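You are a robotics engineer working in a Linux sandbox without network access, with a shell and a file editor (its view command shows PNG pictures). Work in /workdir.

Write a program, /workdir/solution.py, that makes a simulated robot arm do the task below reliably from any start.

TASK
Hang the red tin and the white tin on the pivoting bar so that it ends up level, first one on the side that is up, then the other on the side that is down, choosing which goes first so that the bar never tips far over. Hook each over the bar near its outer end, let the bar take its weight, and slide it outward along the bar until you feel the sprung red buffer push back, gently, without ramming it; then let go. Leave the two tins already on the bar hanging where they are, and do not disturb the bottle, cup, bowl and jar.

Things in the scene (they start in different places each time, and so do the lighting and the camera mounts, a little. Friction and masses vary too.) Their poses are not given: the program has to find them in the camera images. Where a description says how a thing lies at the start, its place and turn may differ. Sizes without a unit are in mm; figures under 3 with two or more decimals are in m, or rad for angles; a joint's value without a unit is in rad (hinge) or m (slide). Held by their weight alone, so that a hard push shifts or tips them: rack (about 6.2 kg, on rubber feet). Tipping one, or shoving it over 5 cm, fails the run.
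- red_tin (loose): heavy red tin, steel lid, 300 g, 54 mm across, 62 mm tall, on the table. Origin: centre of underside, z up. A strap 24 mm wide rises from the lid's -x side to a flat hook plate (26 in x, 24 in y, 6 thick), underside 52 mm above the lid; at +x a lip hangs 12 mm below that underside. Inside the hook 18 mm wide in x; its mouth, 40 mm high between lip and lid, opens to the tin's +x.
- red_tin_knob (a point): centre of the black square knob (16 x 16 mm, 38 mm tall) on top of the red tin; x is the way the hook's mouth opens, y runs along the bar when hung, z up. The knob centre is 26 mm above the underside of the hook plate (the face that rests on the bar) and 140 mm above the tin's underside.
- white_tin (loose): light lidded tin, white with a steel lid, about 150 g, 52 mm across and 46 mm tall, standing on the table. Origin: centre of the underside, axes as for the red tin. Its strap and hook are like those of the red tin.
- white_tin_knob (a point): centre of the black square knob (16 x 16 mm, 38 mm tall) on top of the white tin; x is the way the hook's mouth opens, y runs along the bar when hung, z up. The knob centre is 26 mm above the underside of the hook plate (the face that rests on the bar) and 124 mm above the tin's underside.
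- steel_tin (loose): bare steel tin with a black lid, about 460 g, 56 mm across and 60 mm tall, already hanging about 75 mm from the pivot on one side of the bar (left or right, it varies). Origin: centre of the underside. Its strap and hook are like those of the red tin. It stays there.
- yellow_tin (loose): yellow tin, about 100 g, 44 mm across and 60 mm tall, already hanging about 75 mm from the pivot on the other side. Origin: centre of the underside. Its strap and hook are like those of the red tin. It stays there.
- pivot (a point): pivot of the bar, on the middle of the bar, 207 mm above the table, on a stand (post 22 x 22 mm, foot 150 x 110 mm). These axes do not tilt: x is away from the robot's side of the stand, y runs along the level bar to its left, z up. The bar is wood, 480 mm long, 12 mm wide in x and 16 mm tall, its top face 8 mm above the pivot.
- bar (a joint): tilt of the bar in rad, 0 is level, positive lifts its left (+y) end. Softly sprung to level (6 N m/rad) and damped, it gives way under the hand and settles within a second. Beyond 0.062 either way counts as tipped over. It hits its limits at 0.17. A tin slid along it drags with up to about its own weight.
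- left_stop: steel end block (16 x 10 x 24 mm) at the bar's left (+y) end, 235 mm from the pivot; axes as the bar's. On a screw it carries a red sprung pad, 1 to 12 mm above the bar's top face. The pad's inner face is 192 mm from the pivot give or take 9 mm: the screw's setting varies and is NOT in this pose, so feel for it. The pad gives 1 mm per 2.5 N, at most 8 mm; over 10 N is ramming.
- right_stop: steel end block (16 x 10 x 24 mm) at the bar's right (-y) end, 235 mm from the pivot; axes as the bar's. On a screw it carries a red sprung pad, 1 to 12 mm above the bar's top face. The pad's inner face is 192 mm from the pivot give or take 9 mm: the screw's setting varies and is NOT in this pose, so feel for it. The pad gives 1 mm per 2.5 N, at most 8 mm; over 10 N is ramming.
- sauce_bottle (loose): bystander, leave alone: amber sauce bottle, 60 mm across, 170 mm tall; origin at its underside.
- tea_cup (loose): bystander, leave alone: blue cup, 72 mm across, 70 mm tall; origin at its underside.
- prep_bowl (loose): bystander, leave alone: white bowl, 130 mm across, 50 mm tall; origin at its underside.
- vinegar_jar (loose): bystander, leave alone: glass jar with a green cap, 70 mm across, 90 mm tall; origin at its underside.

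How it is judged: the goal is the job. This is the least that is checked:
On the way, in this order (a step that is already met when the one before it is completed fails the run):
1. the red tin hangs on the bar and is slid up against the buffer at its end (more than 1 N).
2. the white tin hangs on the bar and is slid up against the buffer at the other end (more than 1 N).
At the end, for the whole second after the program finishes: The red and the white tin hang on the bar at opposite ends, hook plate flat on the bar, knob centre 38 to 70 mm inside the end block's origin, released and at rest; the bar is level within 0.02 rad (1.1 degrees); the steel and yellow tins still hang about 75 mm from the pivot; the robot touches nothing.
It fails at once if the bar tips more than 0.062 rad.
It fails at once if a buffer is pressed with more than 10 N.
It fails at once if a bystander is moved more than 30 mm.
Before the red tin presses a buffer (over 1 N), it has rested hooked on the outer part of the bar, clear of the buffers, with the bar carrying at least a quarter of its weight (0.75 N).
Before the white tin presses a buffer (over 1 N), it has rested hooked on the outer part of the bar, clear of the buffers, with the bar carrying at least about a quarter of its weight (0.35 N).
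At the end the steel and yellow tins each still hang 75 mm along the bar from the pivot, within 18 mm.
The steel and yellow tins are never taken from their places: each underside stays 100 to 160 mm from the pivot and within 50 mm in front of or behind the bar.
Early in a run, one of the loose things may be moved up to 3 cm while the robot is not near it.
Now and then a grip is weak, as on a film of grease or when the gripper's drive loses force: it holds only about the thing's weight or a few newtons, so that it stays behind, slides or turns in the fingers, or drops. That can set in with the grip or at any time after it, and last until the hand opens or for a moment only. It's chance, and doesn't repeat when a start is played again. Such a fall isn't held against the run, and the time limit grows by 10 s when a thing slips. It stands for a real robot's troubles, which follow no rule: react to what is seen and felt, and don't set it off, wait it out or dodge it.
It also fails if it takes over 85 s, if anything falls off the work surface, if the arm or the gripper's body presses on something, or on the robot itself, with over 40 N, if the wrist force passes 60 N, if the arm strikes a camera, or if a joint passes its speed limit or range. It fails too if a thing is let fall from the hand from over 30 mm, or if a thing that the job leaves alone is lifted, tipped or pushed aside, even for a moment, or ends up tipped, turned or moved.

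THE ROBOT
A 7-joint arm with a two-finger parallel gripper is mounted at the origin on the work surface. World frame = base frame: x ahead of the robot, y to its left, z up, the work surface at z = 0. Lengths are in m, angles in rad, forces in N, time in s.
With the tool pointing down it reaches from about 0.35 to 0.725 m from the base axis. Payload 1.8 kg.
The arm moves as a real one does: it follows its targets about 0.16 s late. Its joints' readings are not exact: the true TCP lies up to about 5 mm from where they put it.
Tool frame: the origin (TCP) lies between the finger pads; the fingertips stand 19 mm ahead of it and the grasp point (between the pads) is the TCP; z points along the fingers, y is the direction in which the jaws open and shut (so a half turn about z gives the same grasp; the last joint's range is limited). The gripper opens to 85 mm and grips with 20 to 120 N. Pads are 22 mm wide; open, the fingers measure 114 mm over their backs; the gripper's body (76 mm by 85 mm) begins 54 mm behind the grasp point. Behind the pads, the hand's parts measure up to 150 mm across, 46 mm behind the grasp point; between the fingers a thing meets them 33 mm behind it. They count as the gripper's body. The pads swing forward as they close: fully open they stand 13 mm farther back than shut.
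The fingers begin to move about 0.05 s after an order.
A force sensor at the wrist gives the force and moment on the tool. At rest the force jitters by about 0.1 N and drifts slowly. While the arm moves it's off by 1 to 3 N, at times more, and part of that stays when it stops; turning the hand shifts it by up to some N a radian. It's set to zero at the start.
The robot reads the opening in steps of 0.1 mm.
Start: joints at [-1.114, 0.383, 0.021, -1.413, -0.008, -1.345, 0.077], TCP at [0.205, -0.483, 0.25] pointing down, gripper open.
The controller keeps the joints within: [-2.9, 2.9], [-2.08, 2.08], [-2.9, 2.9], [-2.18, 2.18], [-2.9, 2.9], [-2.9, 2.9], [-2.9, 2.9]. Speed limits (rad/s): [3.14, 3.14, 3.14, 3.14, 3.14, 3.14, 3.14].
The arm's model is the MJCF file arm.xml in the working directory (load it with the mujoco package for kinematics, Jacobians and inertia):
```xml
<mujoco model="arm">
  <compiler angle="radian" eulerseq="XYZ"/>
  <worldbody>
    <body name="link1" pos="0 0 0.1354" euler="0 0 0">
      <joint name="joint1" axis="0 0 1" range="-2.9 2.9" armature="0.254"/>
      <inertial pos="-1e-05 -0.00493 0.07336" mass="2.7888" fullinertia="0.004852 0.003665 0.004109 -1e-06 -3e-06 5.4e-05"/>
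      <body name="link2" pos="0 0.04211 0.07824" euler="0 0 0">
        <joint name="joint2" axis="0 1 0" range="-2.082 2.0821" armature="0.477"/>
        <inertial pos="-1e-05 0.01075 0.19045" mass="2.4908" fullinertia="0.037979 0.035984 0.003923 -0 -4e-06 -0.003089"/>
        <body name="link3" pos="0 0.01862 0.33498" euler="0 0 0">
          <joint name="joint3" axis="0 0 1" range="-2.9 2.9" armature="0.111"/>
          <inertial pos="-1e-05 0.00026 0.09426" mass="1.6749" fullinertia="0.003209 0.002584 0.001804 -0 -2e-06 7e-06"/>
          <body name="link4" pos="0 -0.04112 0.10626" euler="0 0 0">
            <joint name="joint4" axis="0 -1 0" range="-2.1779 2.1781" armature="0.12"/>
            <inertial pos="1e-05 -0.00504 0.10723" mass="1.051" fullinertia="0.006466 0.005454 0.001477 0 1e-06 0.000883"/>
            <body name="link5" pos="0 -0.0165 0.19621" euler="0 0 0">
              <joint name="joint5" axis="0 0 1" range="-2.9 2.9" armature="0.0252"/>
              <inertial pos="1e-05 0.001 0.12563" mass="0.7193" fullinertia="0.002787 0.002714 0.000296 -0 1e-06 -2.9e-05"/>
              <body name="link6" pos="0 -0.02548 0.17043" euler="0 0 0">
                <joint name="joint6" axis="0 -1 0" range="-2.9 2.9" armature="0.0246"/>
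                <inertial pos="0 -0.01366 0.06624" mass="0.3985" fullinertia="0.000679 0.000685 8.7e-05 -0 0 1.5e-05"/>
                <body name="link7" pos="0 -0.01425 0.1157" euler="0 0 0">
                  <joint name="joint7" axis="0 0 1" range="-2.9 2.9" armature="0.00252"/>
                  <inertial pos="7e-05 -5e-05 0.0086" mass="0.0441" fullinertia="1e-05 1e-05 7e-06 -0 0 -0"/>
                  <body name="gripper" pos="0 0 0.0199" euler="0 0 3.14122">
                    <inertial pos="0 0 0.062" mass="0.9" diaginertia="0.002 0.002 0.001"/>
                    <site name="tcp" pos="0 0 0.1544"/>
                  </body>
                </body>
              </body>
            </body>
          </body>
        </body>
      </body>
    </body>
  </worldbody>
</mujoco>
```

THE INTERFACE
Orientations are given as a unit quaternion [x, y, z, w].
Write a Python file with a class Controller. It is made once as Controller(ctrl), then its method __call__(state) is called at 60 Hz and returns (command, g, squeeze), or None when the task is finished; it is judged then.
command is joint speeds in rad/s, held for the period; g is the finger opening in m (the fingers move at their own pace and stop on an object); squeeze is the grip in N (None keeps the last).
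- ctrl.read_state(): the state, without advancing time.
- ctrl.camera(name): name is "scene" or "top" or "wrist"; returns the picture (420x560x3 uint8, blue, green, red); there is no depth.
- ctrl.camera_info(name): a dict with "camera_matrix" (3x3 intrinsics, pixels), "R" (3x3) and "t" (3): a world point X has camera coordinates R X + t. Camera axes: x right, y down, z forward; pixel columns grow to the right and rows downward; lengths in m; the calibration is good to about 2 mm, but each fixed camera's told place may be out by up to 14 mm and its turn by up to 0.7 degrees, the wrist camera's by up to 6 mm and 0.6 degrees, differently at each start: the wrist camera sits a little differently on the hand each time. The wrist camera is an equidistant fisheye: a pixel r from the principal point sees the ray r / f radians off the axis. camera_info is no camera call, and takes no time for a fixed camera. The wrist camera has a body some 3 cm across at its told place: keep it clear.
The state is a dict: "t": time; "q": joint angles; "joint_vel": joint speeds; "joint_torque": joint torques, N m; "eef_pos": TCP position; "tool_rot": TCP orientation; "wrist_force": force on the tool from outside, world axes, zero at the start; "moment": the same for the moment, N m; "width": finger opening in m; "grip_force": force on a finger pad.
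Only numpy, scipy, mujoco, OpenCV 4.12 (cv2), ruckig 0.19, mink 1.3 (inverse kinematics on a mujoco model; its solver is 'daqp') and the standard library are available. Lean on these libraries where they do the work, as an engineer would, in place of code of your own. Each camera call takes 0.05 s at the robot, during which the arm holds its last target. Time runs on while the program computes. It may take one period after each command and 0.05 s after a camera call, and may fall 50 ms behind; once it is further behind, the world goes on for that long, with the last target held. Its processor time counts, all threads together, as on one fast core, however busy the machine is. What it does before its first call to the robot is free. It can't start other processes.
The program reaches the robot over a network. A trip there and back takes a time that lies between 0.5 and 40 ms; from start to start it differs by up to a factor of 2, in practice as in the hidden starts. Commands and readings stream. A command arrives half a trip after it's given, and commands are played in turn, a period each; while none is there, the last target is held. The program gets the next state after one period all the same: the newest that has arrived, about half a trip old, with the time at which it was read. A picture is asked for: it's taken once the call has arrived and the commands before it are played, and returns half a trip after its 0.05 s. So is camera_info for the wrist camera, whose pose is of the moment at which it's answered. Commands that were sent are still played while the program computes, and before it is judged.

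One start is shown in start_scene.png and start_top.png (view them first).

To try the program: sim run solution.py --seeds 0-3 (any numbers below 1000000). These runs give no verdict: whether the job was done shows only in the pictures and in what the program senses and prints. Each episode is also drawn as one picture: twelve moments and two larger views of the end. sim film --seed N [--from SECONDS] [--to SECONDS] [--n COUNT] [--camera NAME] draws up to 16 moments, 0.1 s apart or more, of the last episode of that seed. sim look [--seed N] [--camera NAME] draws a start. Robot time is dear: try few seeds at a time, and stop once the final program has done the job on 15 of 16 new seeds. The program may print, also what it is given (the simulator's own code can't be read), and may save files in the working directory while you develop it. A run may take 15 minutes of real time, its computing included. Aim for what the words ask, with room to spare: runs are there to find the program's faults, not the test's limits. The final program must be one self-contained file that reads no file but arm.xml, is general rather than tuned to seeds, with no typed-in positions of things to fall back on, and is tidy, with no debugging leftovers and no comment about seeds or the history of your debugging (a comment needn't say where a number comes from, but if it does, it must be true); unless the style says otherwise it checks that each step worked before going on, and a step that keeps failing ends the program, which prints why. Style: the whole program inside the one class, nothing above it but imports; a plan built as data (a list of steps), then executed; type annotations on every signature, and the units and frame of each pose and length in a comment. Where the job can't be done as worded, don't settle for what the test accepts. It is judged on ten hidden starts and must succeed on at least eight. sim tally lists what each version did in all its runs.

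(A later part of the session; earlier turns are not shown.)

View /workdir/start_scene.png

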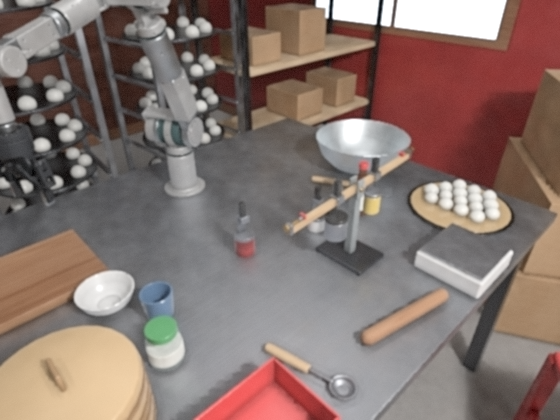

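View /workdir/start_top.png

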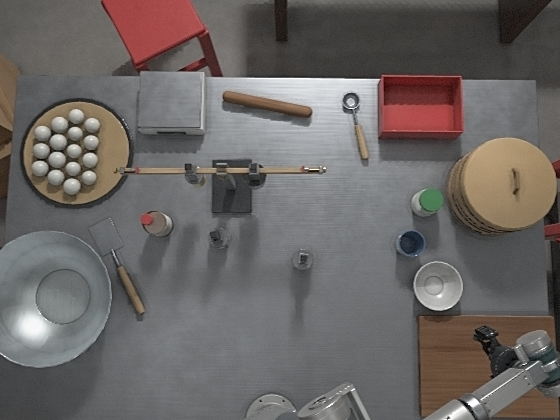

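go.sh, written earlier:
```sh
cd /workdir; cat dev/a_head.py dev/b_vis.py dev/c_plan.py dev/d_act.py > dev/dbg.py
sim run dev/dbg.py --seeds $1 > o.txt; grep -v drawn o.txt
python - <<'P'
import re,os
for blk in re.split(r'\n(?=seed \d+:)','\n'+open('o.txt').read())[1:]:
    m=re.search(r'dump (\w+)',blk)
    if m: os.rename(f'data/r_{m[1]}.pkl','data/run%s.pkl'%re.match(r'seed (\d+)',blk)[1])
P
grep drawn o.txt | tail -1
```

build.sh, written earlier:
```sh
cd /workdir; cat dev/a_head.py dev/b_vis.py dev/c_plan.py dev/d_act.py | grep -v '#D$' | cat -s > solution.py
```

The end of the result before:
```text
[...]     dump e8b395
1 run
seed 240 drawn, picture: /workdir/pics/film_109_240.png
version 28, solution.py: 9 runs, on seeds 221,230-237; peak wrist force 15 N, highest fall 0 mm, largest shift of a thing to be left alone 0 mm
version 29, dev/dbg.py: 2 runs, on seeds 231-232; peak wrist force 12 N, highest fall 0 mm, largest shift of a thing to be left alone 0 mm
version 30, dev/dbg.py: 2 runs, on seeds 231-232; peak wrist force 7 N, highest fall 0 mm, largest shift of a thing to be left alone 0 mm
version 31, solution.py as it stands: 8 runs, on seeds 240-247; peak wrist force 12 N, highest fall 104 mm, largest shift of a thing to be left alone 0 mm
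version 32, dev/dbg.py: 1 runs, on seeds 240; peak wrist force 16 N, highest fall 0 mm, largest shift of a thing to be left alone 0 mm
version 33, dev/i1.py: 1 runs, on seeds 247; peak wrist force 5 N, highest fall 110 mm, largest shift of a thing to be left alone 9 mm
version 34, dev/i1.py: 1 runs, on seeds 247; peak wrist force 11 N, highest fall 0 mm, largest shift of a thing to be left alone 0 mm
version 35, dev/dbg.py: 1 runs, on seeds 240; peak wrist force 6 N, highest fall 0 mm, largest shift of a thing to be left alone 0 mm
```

```bash
cd /workdir; bash dev/build.sh; awk 'length>120' solution.py; grep -n "self.log\|#D\|TRIES =" solution.py; wc -l solution.py; md5sum solution.py; sim run solution.py --seeds 250-257; sim tally | tail -1
```

```text
57:    TRIES = 4  # setbacks that are recovered from; one more ends the program
1383 solution.py
a197946b38ac96233093e3e370108ea0  solution.py
seed 250: ran (51.71 s, 1.45 s of it while the program computed)
  peaks (forces smoothed over 0.04 s; joint_speed as a share of its limit): {'wrist_N': 5.37, 'joint_speed': 0.49}
  printed:
    Both tins hang at their buffers; the bar's tilt reads -0.004 rad, give or take 0.01.
seed 251: ran (58.3 s, 1.67 s of it while the program computed)
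  peaks (forces smoothed over 0.04 s; joint_speed as a share of its limit): {'wrist_N': 5.42, 'joint_speed': 0.49}
  printed:
    14.5 s, take red: the grip is weak.
    Both tins hang at their buffers; the bar's tilt reads +0.000 rad, give or take 0.01.
seed 252: ran (52.96 s, 1.64 s of it while the program computed)
  peaks (forces smoothed over 0.04 s; joint_speed as a share of its limit): {'wrist_N': 5.4, 'joint_speed': 0.49}
  printed:
    Both tins hang at their buffers; the bar's tilt reads +0.015 rad, give or take 0.01.
seed 253: ran (52.08 s, 1.43 s of it while the program computed)
  peaks (forces smoothed over 0.04 s; joint_speed as a share of its limit): {'wrist_N': 5.24, 'joint_speed': 0.49}
  printed:
    Both tins hang at their buffers; the bar's tilt reads +0.008 rad, give or take 0.01.
seed 254: ran (51.13 s, 1.43 s of it while the program computed)
  peaks (forces smoothed over 0.04 s; joint_speed as a share of its limit): {'wrist_N': 5.27, 'joint_speed': 1.06}
  printed:
    Both tins hang at their buffers; the bar's tilt reads -0.009 rad, give or take 0.01.
seed 255: ran (52.0 s, 1.49 s of it while the program computed)
  peaks (forces smoothed over 0.04 s; joint_speed as a share of its limit): {'wrist_N': 5.27, 'joint_speed': 0.49}
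  printed:
    Both tins hang at their buffers; the bar's tilt reads +0.008 rad, give or take 0.01.
seed 256: ran (52.36 s, 1.65 s of it while the program computed)
  peaks (forces smoothed over 0.04 s; joint_speed as a share of its limit): {'wrist_N': 4.91, 'joint_speed': 0.49}
  printed:
    44.6 s, hook white: the bar did not take the tin's weight.
    50.2 s, recover white: a pose is out of the arm's reach.
    50.6 s, recover white: a pose is out of the arm's reach.
    50.8 s, recover white: a pose is out of the arm's reach.
    51.1 s, recover white: a pose is out of the arm's reach.
    Giving up: too many setbacks.
seed 257: ran (50.12 s, 2.06 s of it while the program computed)
  peaks (forces smoothed over 0.04 s; joint_speed as a share of its limit): {'wrist_N': 5.13, 'joint_speed': 0.49}
  printed:
    Both tins hang at their buffers; the bar's tilt reads +0.008 rad, give or take 0.01.
seed 250 drawn, picture: /workdir/pics/film_117_250.png
seed 251 drawn, picture: /workdir/pics/film_117_251.png
seed 252 drawn, picture: /workdir/pics/film_117_252.png
seed 253 drawn, picture: /workdir/pics/film_117_253.png
seed 254 drawn, picture: /workdir/pics/film_117_254.png
seed 255 drawn, picture: /workdir/pics/film_117_255.png
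seed 256 drawn, picture: /workdir/pics/film_117_256.png
seed 257 drawn, picture: /workdir/pics/film_117_257.png
8 run
version 36, solution.py as it stands: 8 runs, on seeds 250-257; peak wrist force 5 N, highest fall 0 mm, largest shift of a thing to be left alone 0 mm
```

```bash
cd /workdir; bash dev/go.sh 254,256
```

View /workdir/pics/film_117_256.png

```text
seed 254: ran (49.73 s, 1.44 s of it while the program computed)
  peaks (forces smoothed over 0.04 s; joint_speed as a share of its limit): {'wrist_N': 5.26, 'joint_speed': 0.49}
  printed:
    7.9 mount [ 2.2211 -0.7644  0.2789] bar [ 0.6215 -0.0287  0.2088] -0.0865 -0.0428 0.5028 [-0.189, 0.192]
    7.9 red found [ 0.5288 -0.1404  0.1124] 0.2489 0.2482 5
    7.9 votes [81. 50. 37. 73.] 0.2489
    7.9 rel [-0.0828 -0.1193]
    7.9 white found [0.4197 0.1585 0.0993] 0.429 0.2477 5
    7.9 votes [55. 21. -7. 14.] 0.429
    7.9 rel [-0.2173  0.169 ]
    7.9 plan red lean 0.2 turn -0.0 [[0.529, -0.14, 0.31], [0.529, -0.14, 0.195], [0.529, -0.14, 0.136], [0.529, -0.14, 0.239], [0.558, -0.181, 0.246], [0.558, -0.181, 0.246]]
    10.0 look d[-1.1 1.4 0.0]mm r[0.000 0.000 -0.069] 0.3021 0.1158
    11.2 look d[-0.9 -0.6 0.0]mm r[0.000 0.000 0.039] 0.291 0.1158
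    11.2 knob d[1.9 -0.4 0.0]mm r[0.000 0.000 0.042] 0.287
    13.1 at grasp d[0.1 -0.8 0.3]mm r[-0.000 0.001 -0.002] [ 2.3217 -0.0938  0.571 ]
    13.4 closed 0.0152 41.181 [ 2.518  -0.1204  1.9476]
    13.4 seated d[-2.1 0.2 -0.0]mm r[-0.000 -0.004 -0.060] 0.3859
    13.4 mouth [0.3915 0.2794 0.3167 0.2904]
    14.3 lifted [-0.1116  0.0565 -3.3046]
    14.4 mouth [0.7512 0.5533 0.6113 0.5727]
    14.4 grip d[0.1 0.2 -0.7]mm r[-0.000 -0.009 -0.000] 0.381 0.3931 40.6471 0.0152
    16.5 mouth [1.1264 0.8515 0.9158 0.8782]
    16.5 grip d[-0.1 -0.2 -2.9]mm r[0.000 -0.014 0.000] 0.3963 0.3825 40.6327 0.0152
    16.5 bar d[-0.1 -0.0 -0.0]mm r[0.000 0.000 -0.005] 0.5329
    16.5 buffer -0.19
    17.9 grip d[-0.1 -0.2 -2.8]mm r[-0.000 -0.018 0.000] 0.3641 0.3662 40.6036 0.0152
    17.9 bar d[0.1 -0.0 0.0]mm r[-0.000 0.000 -0.006] 0.3877
    18.9 engaged [0.3463 0.2613 0.1553] d[0.6 0.9 5.1]mm r[-0.000 -0.002 -0.000]
    20.2 loaded [ 0.0771 -0.2111  3.032 ] 2.5
    23.8 pressed 3.6275 drag 0.2839 past 0.0011 [-0.8247  4.1231  2.8354]
    25.0 eased 0.7612 -0.0002
    26.4 on bar d[0.1 0.2 -0.7]mm r[-0.000 -0.009 -0.034] 0.3271
    26.4 plan white lean 0.2 turn -0.0 [[0.419, 0.158, 0.31], [0.419, 0.158, 0.179], [0.42, 0.158, 0.12], [0.42, 0.158, 0.239], [0.586, 0.136, 0.245], [0.586, 0.136, 0.245]]
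    28.1 look d[-0.3 1.0 0.0]mm r[0.000 0.000 -0.012] 0.2982 0.0998
    29.4 look d[-0.8 0.7 0.0]mm r[0.000 0.000 -0.058] 0.2739 0.0998
    29.4 knob d[-0.5 -1.8 0.0]mm r[0.000 0.000 0.008] 0.2867
    31.3 at grasp d[-0.2 -0.0 0.2]mm r[-0.000 0.001 -0.000] [2.8128 0.0955 0.5137]
    31.5 closed 0.0152 41.097 [2.8032 0.0932 1.9906]
    31.6 seated d[-1.0 -0.5 -0.0]mm r[-0.000 -0.005 -0.020] 0.3286
    31.6 mouth [0.3364 0.2747 0.2742 0.293 ]
    32.4 lifted [-0.2941 -0.3706 -1.7015]
    32.5 mouth [0.6453 0.537  0.5276 0.5677]
    32.5 grip d[-1.1 0.9 -4.6]mm r[-0.000 0.024 0.000] 0.3146 0.3163 40.7218 0.0152
    34.9 mouth [1.0875 0.8947 0.9059 0.9435]
    34.9 grip d[0.4 0.1 0.1]mm r[0.000 -0.008 0.000] 0.4516 0.45 40.7524 0.0152
    34.9 bar d[-1.6 0.0 0.0]mm r[-0.000 0.000 0.000] 0.565
    34.9 buffer 0.193
    36.4 grip d[0.5 0.5 0.2]mm r[-0.000 -0.015 -0.000] 0.4032 0.4092 40.7244 0.0152
    36.4 bar d[0.6 -0.0 0.0]mm r[-0.000 0.000 0.002] 0.4501
    37.4 engaged [ 0.0093  0.4595 -0.1998] d[0.1 -0.4 5.2]mm r[0.000 -0.001 0.000]
    38.4 loaded [-0.0208  0.1855  0.9088] 1.4
    42.6 pressed 3.8922 drag 0.0 past 0.0028 [-0.9936 -3.8601  0.934 ]
    44.0 eased 1.7605 0.0017
    45.4 on bar d[-1.4 0.5 -0.6]mm r[-0.000 -0.015 -0.020] 0.3801
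    Both tins hang at their buffers; the bar's tilt reads -0.006 rad, give or take 0.01.
    dump 7b89d2
seed 256: ran (59.98 s, 1.37 s of it while the program computed)
  peaks (forces smoothed over 0.04 s; joint_speed as a share of its limit): {'wrist_N': 4.91, 'joint_speed': 0.49}
  printed:
    7.9 mount [ 1.2208 -1.7959 -2.3419] bar [ 0.5421 -0.0408  0.2086] -0.0024 0.0407 0.4714 [-0.191, 0.19]
    7.9 red found [0.5587 0.1254 0.1148] -0.0183 0.3201 3
    7.9 votes [89. 50. -5. 31.] -0.0183
    7.9 rel [0.0162 0.1662]
    7.9 white found [ 0.4969 -0.2067  0.0986] -0.5225 0.2525 5
    7.9 votes [85. 51. -5. 31.] -0.5225
    7.9 rel [-0.0448 -0.1659]
    7.9 plan red lean -0.5 turn -0.0 [[0.61, 0.124, 0.31], [0.61, 0.124, 0.176], [0.593, 0.089, 0.136], [0.616, 0.089, 0.354], [0.484, 0.089, 0.354], [0.461, 0.118, 0.35], [0.492, 0.118, 0.35], [0.492, 0.118, 0.245]]
    11.0 look d[-1.3 -2.2 0.0]mm r[0.000 0.000 -0.026] 0.3733 0.1156
    12.5 look d[0.6 0.9 0.0]mm r[0.000 0.000 0.003] 0.3519 0.1156
    12.5 knob d[0.1 0.4 0.0]mm r[0.000 0.000 -0.046] 0.3721
    13.5 at grasp d[0.4 1.8 0.2]mm r[-0.007 0.002 -0.009] [ 1.3891  0.851  -0.5785]
    13.8 closed 0.015 42.5845 [ 0.9771  1.6024 -0.541 ]
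    13.8 seated d[-0.2 0.0 -0.0]mm r[-0.000 -0.003 -0.058] 0.322
    13.8 mouth [0.3206 0.2693 0.2957 0.2443]
    14.4 lifted [-0.2244  0.1326 -2.6993]
    14.4 mouth [0.6538 0.5425 0.5958 0.491 ]
    14.4 grip d[-1.3 -0.1 -2.6]mm r[-0.000 0.004 0.000] 0.3359 0.3567 42.2267 0.015
    19.1 mouth [0.9398 0.7623 0.8591 0.6845]
    19.1 grip d[-0.8 -0.2 -3.8]mm r[-0.000 0.011 0.000] 0.2853 0.3017 42.1809 0.015
    19.1 bar d[-1.2 -0.0 0.0]mm r[0.000 0.000 0.008] 0.4776
    19.1 buffer 0.189
    21.1 grip d[-1.7 -0.2 -2.3]mm r[0.000 0.012 -0.000] 0.3688 0.3837 42.1675 0.015
    21.1 bar d[0.9 0.0 0.0]mm r[-0.000 -0.000 0.011] 0.4481
    22.0 engaged [ 0.6651 -0.5135 -0.3534] d[-0.6 3.1 4.9]mm r[-0.000 -0.001 0.001]
    23.4 loaded [ 0.5606 -0.2978  2.5315] 2.5
    27.3 pressed 3.89 drag 0.9768 past 0.0037 [-0.4411 -4.9444  1.8351]
    28.8 eased 1.2143 0.0022
    30.4 on bar d[-0.7 0.5 -1.4]mm r[-0.000 -0.005 0.007] 0.4161
    30.4 plan white lean 0.4 turn 0.0 [[0.475, -0.194, 0.31], [0.475, -0.194, 0.159], [0.472, -0.207, 0.12], [0.472, -0.207, 0.238], [0.491, -0.2, 0.245], [0.491, -0.2, 0.245]]
    32.6 look d[-1.4 -1.9 0.0]mm r[0.000 0.000 -0.142] 0.2191 0.0996
    33.9 look d[-0.8 0.1 0.0]mm r[0.000 0.000 -0.028] 0.2222 0.0996
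    33.9 knob d[0.1 -0.3 0.0]mm r[0.000 0.000 0.082] 0.2536
    34.7 at grasp d[-0.6 -0.2 0.3]mm r[0.017 0.001 -0.041] [0.8074 0.5643 1.1524]
    35.0 closed 0.0152 41.8671 [0.9162 0.2132 1.3681]
    35.0 seated d[-0.4 0.5 -0.0]mm r[-0.000 0.003 0.055] 0.3988
    35.0 mouth [0.4036 0.3971 0.3277 0.3185]
    35.4 lifted [ 0.0824 -0.151  -0.5586]
    35.5 grip d[-1.5 -0.5 -10.5]mm r[0.000 0.010 -0.000] 0.3882 0.4661 4.3083 0.016
    35.5 s, take white: the grip is weak.
    37.9 plan white lean 0.5 turn 0.0 [[0.491, -0.205, 0.31], [0.491, -0.205, 0.18], [0.493, -0.206, 0.12], [0.493, -0.206, 0.298], [0.491, -0.2, 0.3], [0.491, -0.2, 0.245]]
    38.8 look d[2.2 0.5 0.0]mm r[0.000 0.000 -0.046] 0.1843 0.0996
    40.0 look d[0.1 -0.2 0.0]mm r[0.000 0.000 -0.016] 0.2111 0.0996
    40.0 knob d[0.0 -0.1 0.0]mm r[0.000 0.000 0.020] 0.2916
    42.0 at grasp d[-0.3 -0.7 0.1]mm r[0.001 0.001 -0.002] [0.6413 0.587  1.5663]
    42.3 closed 0.0151 40.8733 [0.7404 0.4399 2.2059]
    42.4 seated d[-0.0 0.7 -0.0]mm r[0.000 0.002 -0.021] 0.4484
    42.4 mouth [0.4531 0.3836 0.4206 0.4475]
    43.2 lifted [ 0.3086 -0.5671 -2.0402]
    43.3 mouth [0.9093 0.7622 0.8507 0.8769]
    43.3 grip d[-1.0 -0.7 -10.7]mm r[0.000 0.008 0.000] 0.4447 0.4615 40.5655 0.0151
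    46.5 mouth [1.3785 1.1176 1.2606 1.2875]
    46.5 grip d[-0.4 -1.2 -6.9]mm r[-0.000 -0.009 0.000] 0.5179 0.5312 40.5912 0.0151
    46.5 bar d[-1.1 -0.0 0.0]mm r[0.000 -0.000 -0.006] 0.5421
    46.5 buffer -0.191
    47.9 grip d[-0.9 -0.2 -11.3]mm r[-0.000 0.004 -0.000] 0.361 0.4158 40.5716 0.0151
    47.9 bar d[0.3 -0.0 0.0]mm r[0.000 -0.000 -0.003] 0.5177
    48.8 engaged [-0.1105  0.2693 -0.3895] d[-0.5 -1.9 5.4]mm r[-0.001 -0.001 -0.000]
    49.9 loaded [-0.0978 -0.0295  1.4692] 1.4
    53.1 pressed 3.8933 drag 0.2527 past 0.0013 [-0.6622  4.1938  1.0526]
    54.3 eased 0.2568 -0.0005
    55.7 on bar d[-1.4 -0.5 -1.3]mm r[-0.000 -0.021 -0.008] 0.2969
    Both tins hang at their buffers; the bar's tilt reads +0.006 rad, give or take 0.01.
    dump 071a4e
2 run
seed 256 drawn, picture: /workdir/pics/film_119_256.png
```

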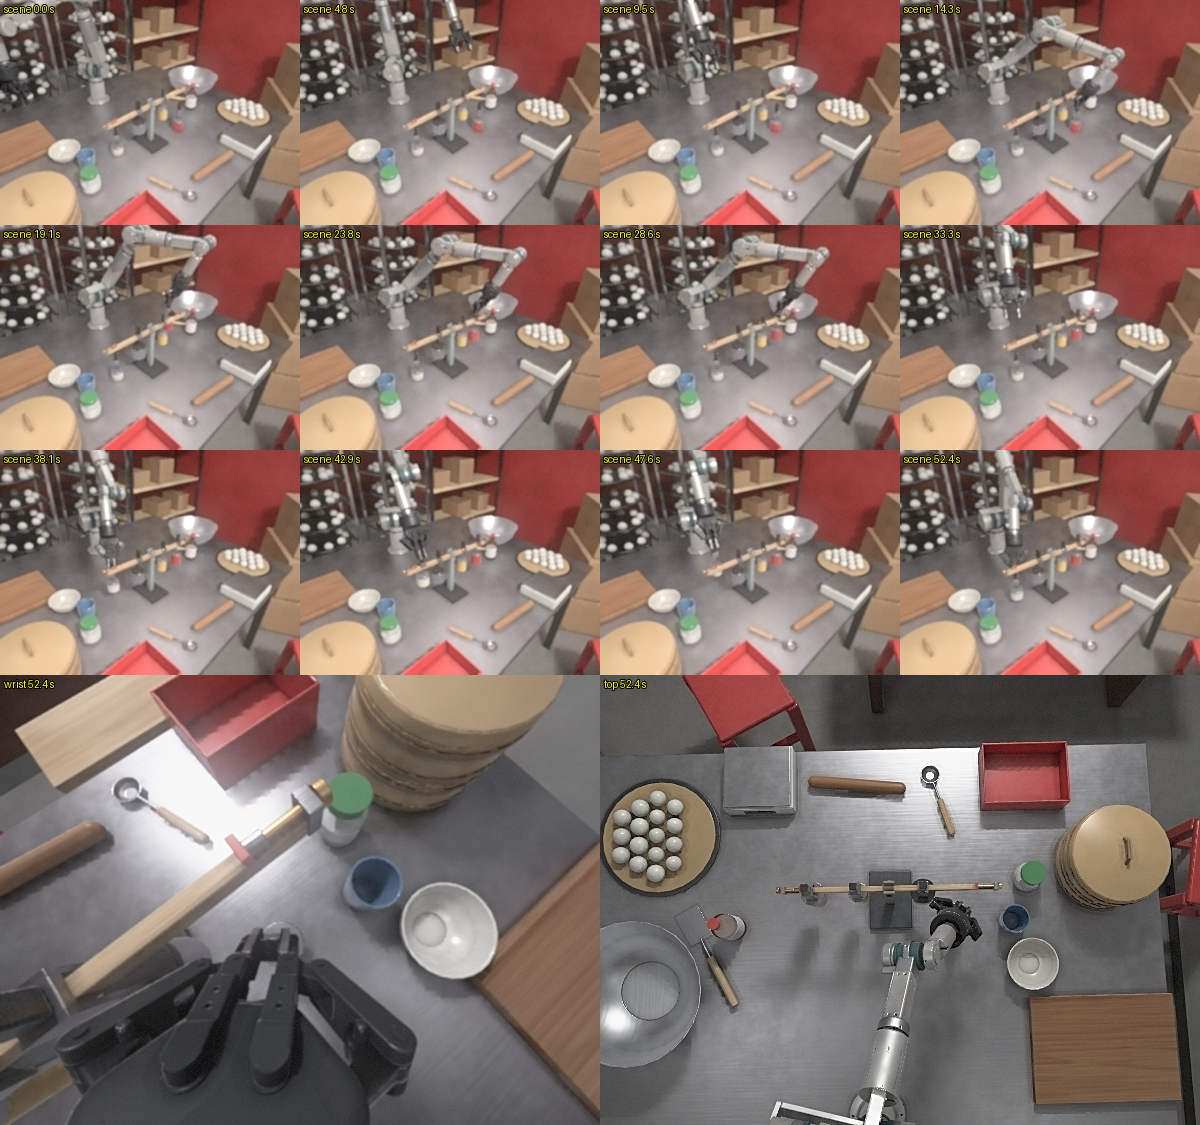

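```bash
cd /workdir; cat dev/lib.py | head -40; grep -n "def resting" -A8 dev/*.py | head -30; grep -n "def set_opening" -A22 dev/d_act.py; python - <<'P'
import pickle,glob,numpy as np,os
for f in sorted(glob.glob('data/r*.pkl'),key=os.path.getmtime):
    try: L=pickle.load(open(f,'rb'))['log']
    except Exception as e: continue
    if L.ndim<2 or L.shape[1]<22: continue
    v=L[:,-1]; d=np.abs(v-np.r_[v[1:],0]/2-np.r_[0,v[:-1]]/2)
    out=[]
    dd=d.copy()
    for k in range(3):
        i=dd.argmax(); out.append("t%.1f d%.2f w%.1f f%.0f"%(L[i,0],d[i],L[i,10]*1e3,L[i,11])); dd[max(0,i-20):i+20]=0
    print(f,' | '.join(out))
P
```

View /workdir/pics/film_117_254.png

```text
import sys,time,pickle,numpy as np,cv2
np.set_printoptions(precision=4,suppress=True,linewidth=200,threshold=100000)
exec(''.join(open(f'/workdir/dev/{f}.py').read() for f in('a_head','b_vis','c_plan','d_act')))
class C:
    def read_state(s): return dict(q=np.zeros(7),wrist_force=np.zeros(3),t=0,eef_pos=np.zeros(3),tool_rot=[0,0,0,1])
    def camera_info(s,n): return dict(camera_matrix=np.eye(3),R=np.eye(3),t=np.zeros(3))
def load(s):
    D=pickle.load(open(f'data/run{s}.pkl','rb'));c=Controller(C());c.mount=D['mount'];c.lens=D['lens'];return c,D
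def view(c,D,i):
    r=D['rec'][i]
    for n in c.geoms: c.place(n,c.PARKED)
    c.where=dict(r[4]);c.held=r[5];c.grip=r[6];c.restore_scene();return c.make_view(*r[:3])
def draw(c,v,names,ctr=None,r=60,f=3,gain=1):
    im=((np.exp(v.image)-25)*gain).clip(0,255).astype('u1'); im=cv2.resize(im,None,fx=f,fy=f,interpolation=cv2.INTER_CUBIC)
    for n,T in names:
        c.set_fingers(v.width);c.place(n,T);p,_=c.outline(n,.002);w=p@T[:3,:3].T+T[:3,3];w=w[c.visible(v,w)]
        for x,y in (c.project(v,w)+.5)*f-.5: cv2.circle(im,(round(x),round(y)),1,(0,255,0),-1)
    if ctr is None: return im
    return cv2.getRectSubPix(im,(2*r*f,2*r*f),(ctr[0]*f,ctr[1]*f))
dev/b_vis.py:322:    def resting(self, name: str, pose: np.ndarray) -> np.ndarray:
dev/b_vis.py-323-        """The pose of a tin on the table straight below a hook pose: standing, or toppled and rolled mouth up."""
dev/b_vis.py-324-        tin, height = self.TINS[name], self.standing_height(name)
dev/b_vis.py-325-        if not self.toppled(pose):
dev/b_vis.py-326-            return self.pose((*pose[:2, 3], height), self.heading(pose))
dev/b_vis.py-327-        height += tin.radius + 0.001 - tin.height - self.HOOK_RISE
dev/b_vis.py-328-        return self.pose((*pose[:2, 3], height), np.arctan2(-pose[1, 2], -pose[0, 2]), -np.pi / 2)
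dev/b_vis.py-329-
dev/b_vis.py-330-    @staticmethod
--
dev/dbg.py:486:    def resting(self, name: str, pose: np.ndarray) -> np.ndarray:
dev/dbg.py-487-        """The pose of a tin on the table straight below a hook pose: standing, or toppled and rolled mouth up."""
dev/dbg.py-488-        tin, height = self.TINS[name], self.standing_height(name)
dev/dbg.py-489-        if not self.toppled(pose):
dev/dbg.py-490-            return self.pose((*pose[:2, 3], height), self.heading(pose))
dev/dbg.py-491-        height += tin.radius + 0.001 - tin.height - self.HOOK_RISE
dev/dbg.py-492-        return self.pose((*pose[:2, 3], height), np.arctan2(-pose[1, 2], -pose[0, 2]), -np.pi / 2)
dev/dbg.py-493-
dev/dbg.py-494-    @staticmethod
--
dev/i1.py:486:    def resting(self, name: str, pose: np.ndarray) -> np.ndarray:
dev/i1.py-487-        """The pose of a tin on the table straight below a hook pose: standing, or toppled and rolled mouth up."""
dev/i1.py-488-        tin, height = self.TINS[name], self.standing_height(name)
dev/i1.py-489-        if not self.toppled(pose):
dev/i1.py-490-            return self.pose((*pose[:2, 3], height), self.heading(pose))
dev/i1.py-491-        height += tin.radius + 0.001 - tin.height - self.HOOK_RISE
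dev/i1.py-492-        return self.pose((*pose[:2, 3], height), np.arctan2(-pose[1, 2], -pose[0, 2]), -np.pi / 2)
dev/i1.py-493-
dev/i1.py-494-    @staticmethod
--
106:    def set_opening(self, opening: float) -> Iterator[np.ndarray]:
107-        """Opens or closes the fingers and waits until they stop."""
108-        self.opening = opening
109-        yield from self.wait(0.2)
110-        for _ in range(30):
111-            before = self.state["width"]
112-            yield from self.wait(0.05)
113-            if abs(self.state["width"] - before) < 2e-4:
114-                return
115-
116-    def raised(self, pose: np.ndarray) -> np.ndarray:
117-        """A tool pose lifted to the overhead height, if it is lower."""
118-        return self.shifted(pose, (0, 0, max(self.OVERHEAD - pose[2, 3], 0)))
119-
120-    def view_from(self, viewpoints: Sequence[tuple[Sequence[float], float]], views: list[View]) -> Iterator[np.ndarray]:
121-        """Adds to `views` a picture from each viewpoint (world TCP, forward lean)."""
122-        self.opening = self.OPEN
123-        for xyz, lean in viewpoints:
124-            yield from self.move([self.pose(xyz, 0, -lean, np.pi)], 0.6)
125-            yield from self.settle()
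126-            views.append(self.look())
127-
128-    def slipped(self, view: View) -> bool:
data/run41.pkl t12.8 d0.87 w20.0 f9 | t14.2 d0.42 w18.4 f39 | t25.8 d0.39 w15.2 f42
data/run206.pkl t25.4 d0.92 w15.2 f41 | t44.0 d0.54 w16.3 f2 | t16.7 d0.48 w20.0 f39
data/run214.pkl t20.8 d0.68 w15.2 f40 | t23.2 d0.45 w15.2 f40 | t22.7 d0.34 w15.2 f40
data/run4.pkl t53.8 d0.60 w15.2 f41 | t50.1 d0.50 w15.2 f41 | t30.1 d0.48 w17.8 f0
data/run9304.pkl t19.3 d0.75 w18.4 f39 | t30.8 d0.75 w15.2 f40 | t51.0 d0.58 w15.2 f41
data/run221.pkl t6.0 d0.28 w85.4 f0 | t7.3 d0.09 w85.4 f0 | t4.2 d0.08 w85.4 f0
data/r_39d40f.pkl t18.6 d0.70 w15.1 f41 | t16.1 d0.57 w15.1 f41 | t13.8 d0.42 w15.1 f40
data/run231.pkl t16.2 d0.65 w15.2 f41 | t38.2 d0.50 w15.2 f41 | t6.0 d0.28 w85.4 f0
data/run232.pkl t41.6 d0.59 w15.2 f41 | t26.4 d0.43 w17.4 f39 | t25.6 d0.31 w17.4 f39
data/r_4f57bc.pkl t21.2 d0.50 w15.1 f40 | t40.5 d0.49 w15.1 f41 | t16.1 d0.45 w15.1 f41
data/run240.pkl t17.6 d0.47 w15.2 f39 | t18.7 d0.41 w15.2 f39 | t24.8 d0.39 w15.2 f39
data/run254.pkl t18.2 d0.66 w15.2 f41 | t13.8 d0.42 w15.2 f41 | t15.9 d0.29 w15.2 f41
data/run256.pkl t13.7 d0.81 w15.0 f42 | t15.2 d0.58 w15.0 f42 | t35.1 d0.47 w15.1 f42
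```

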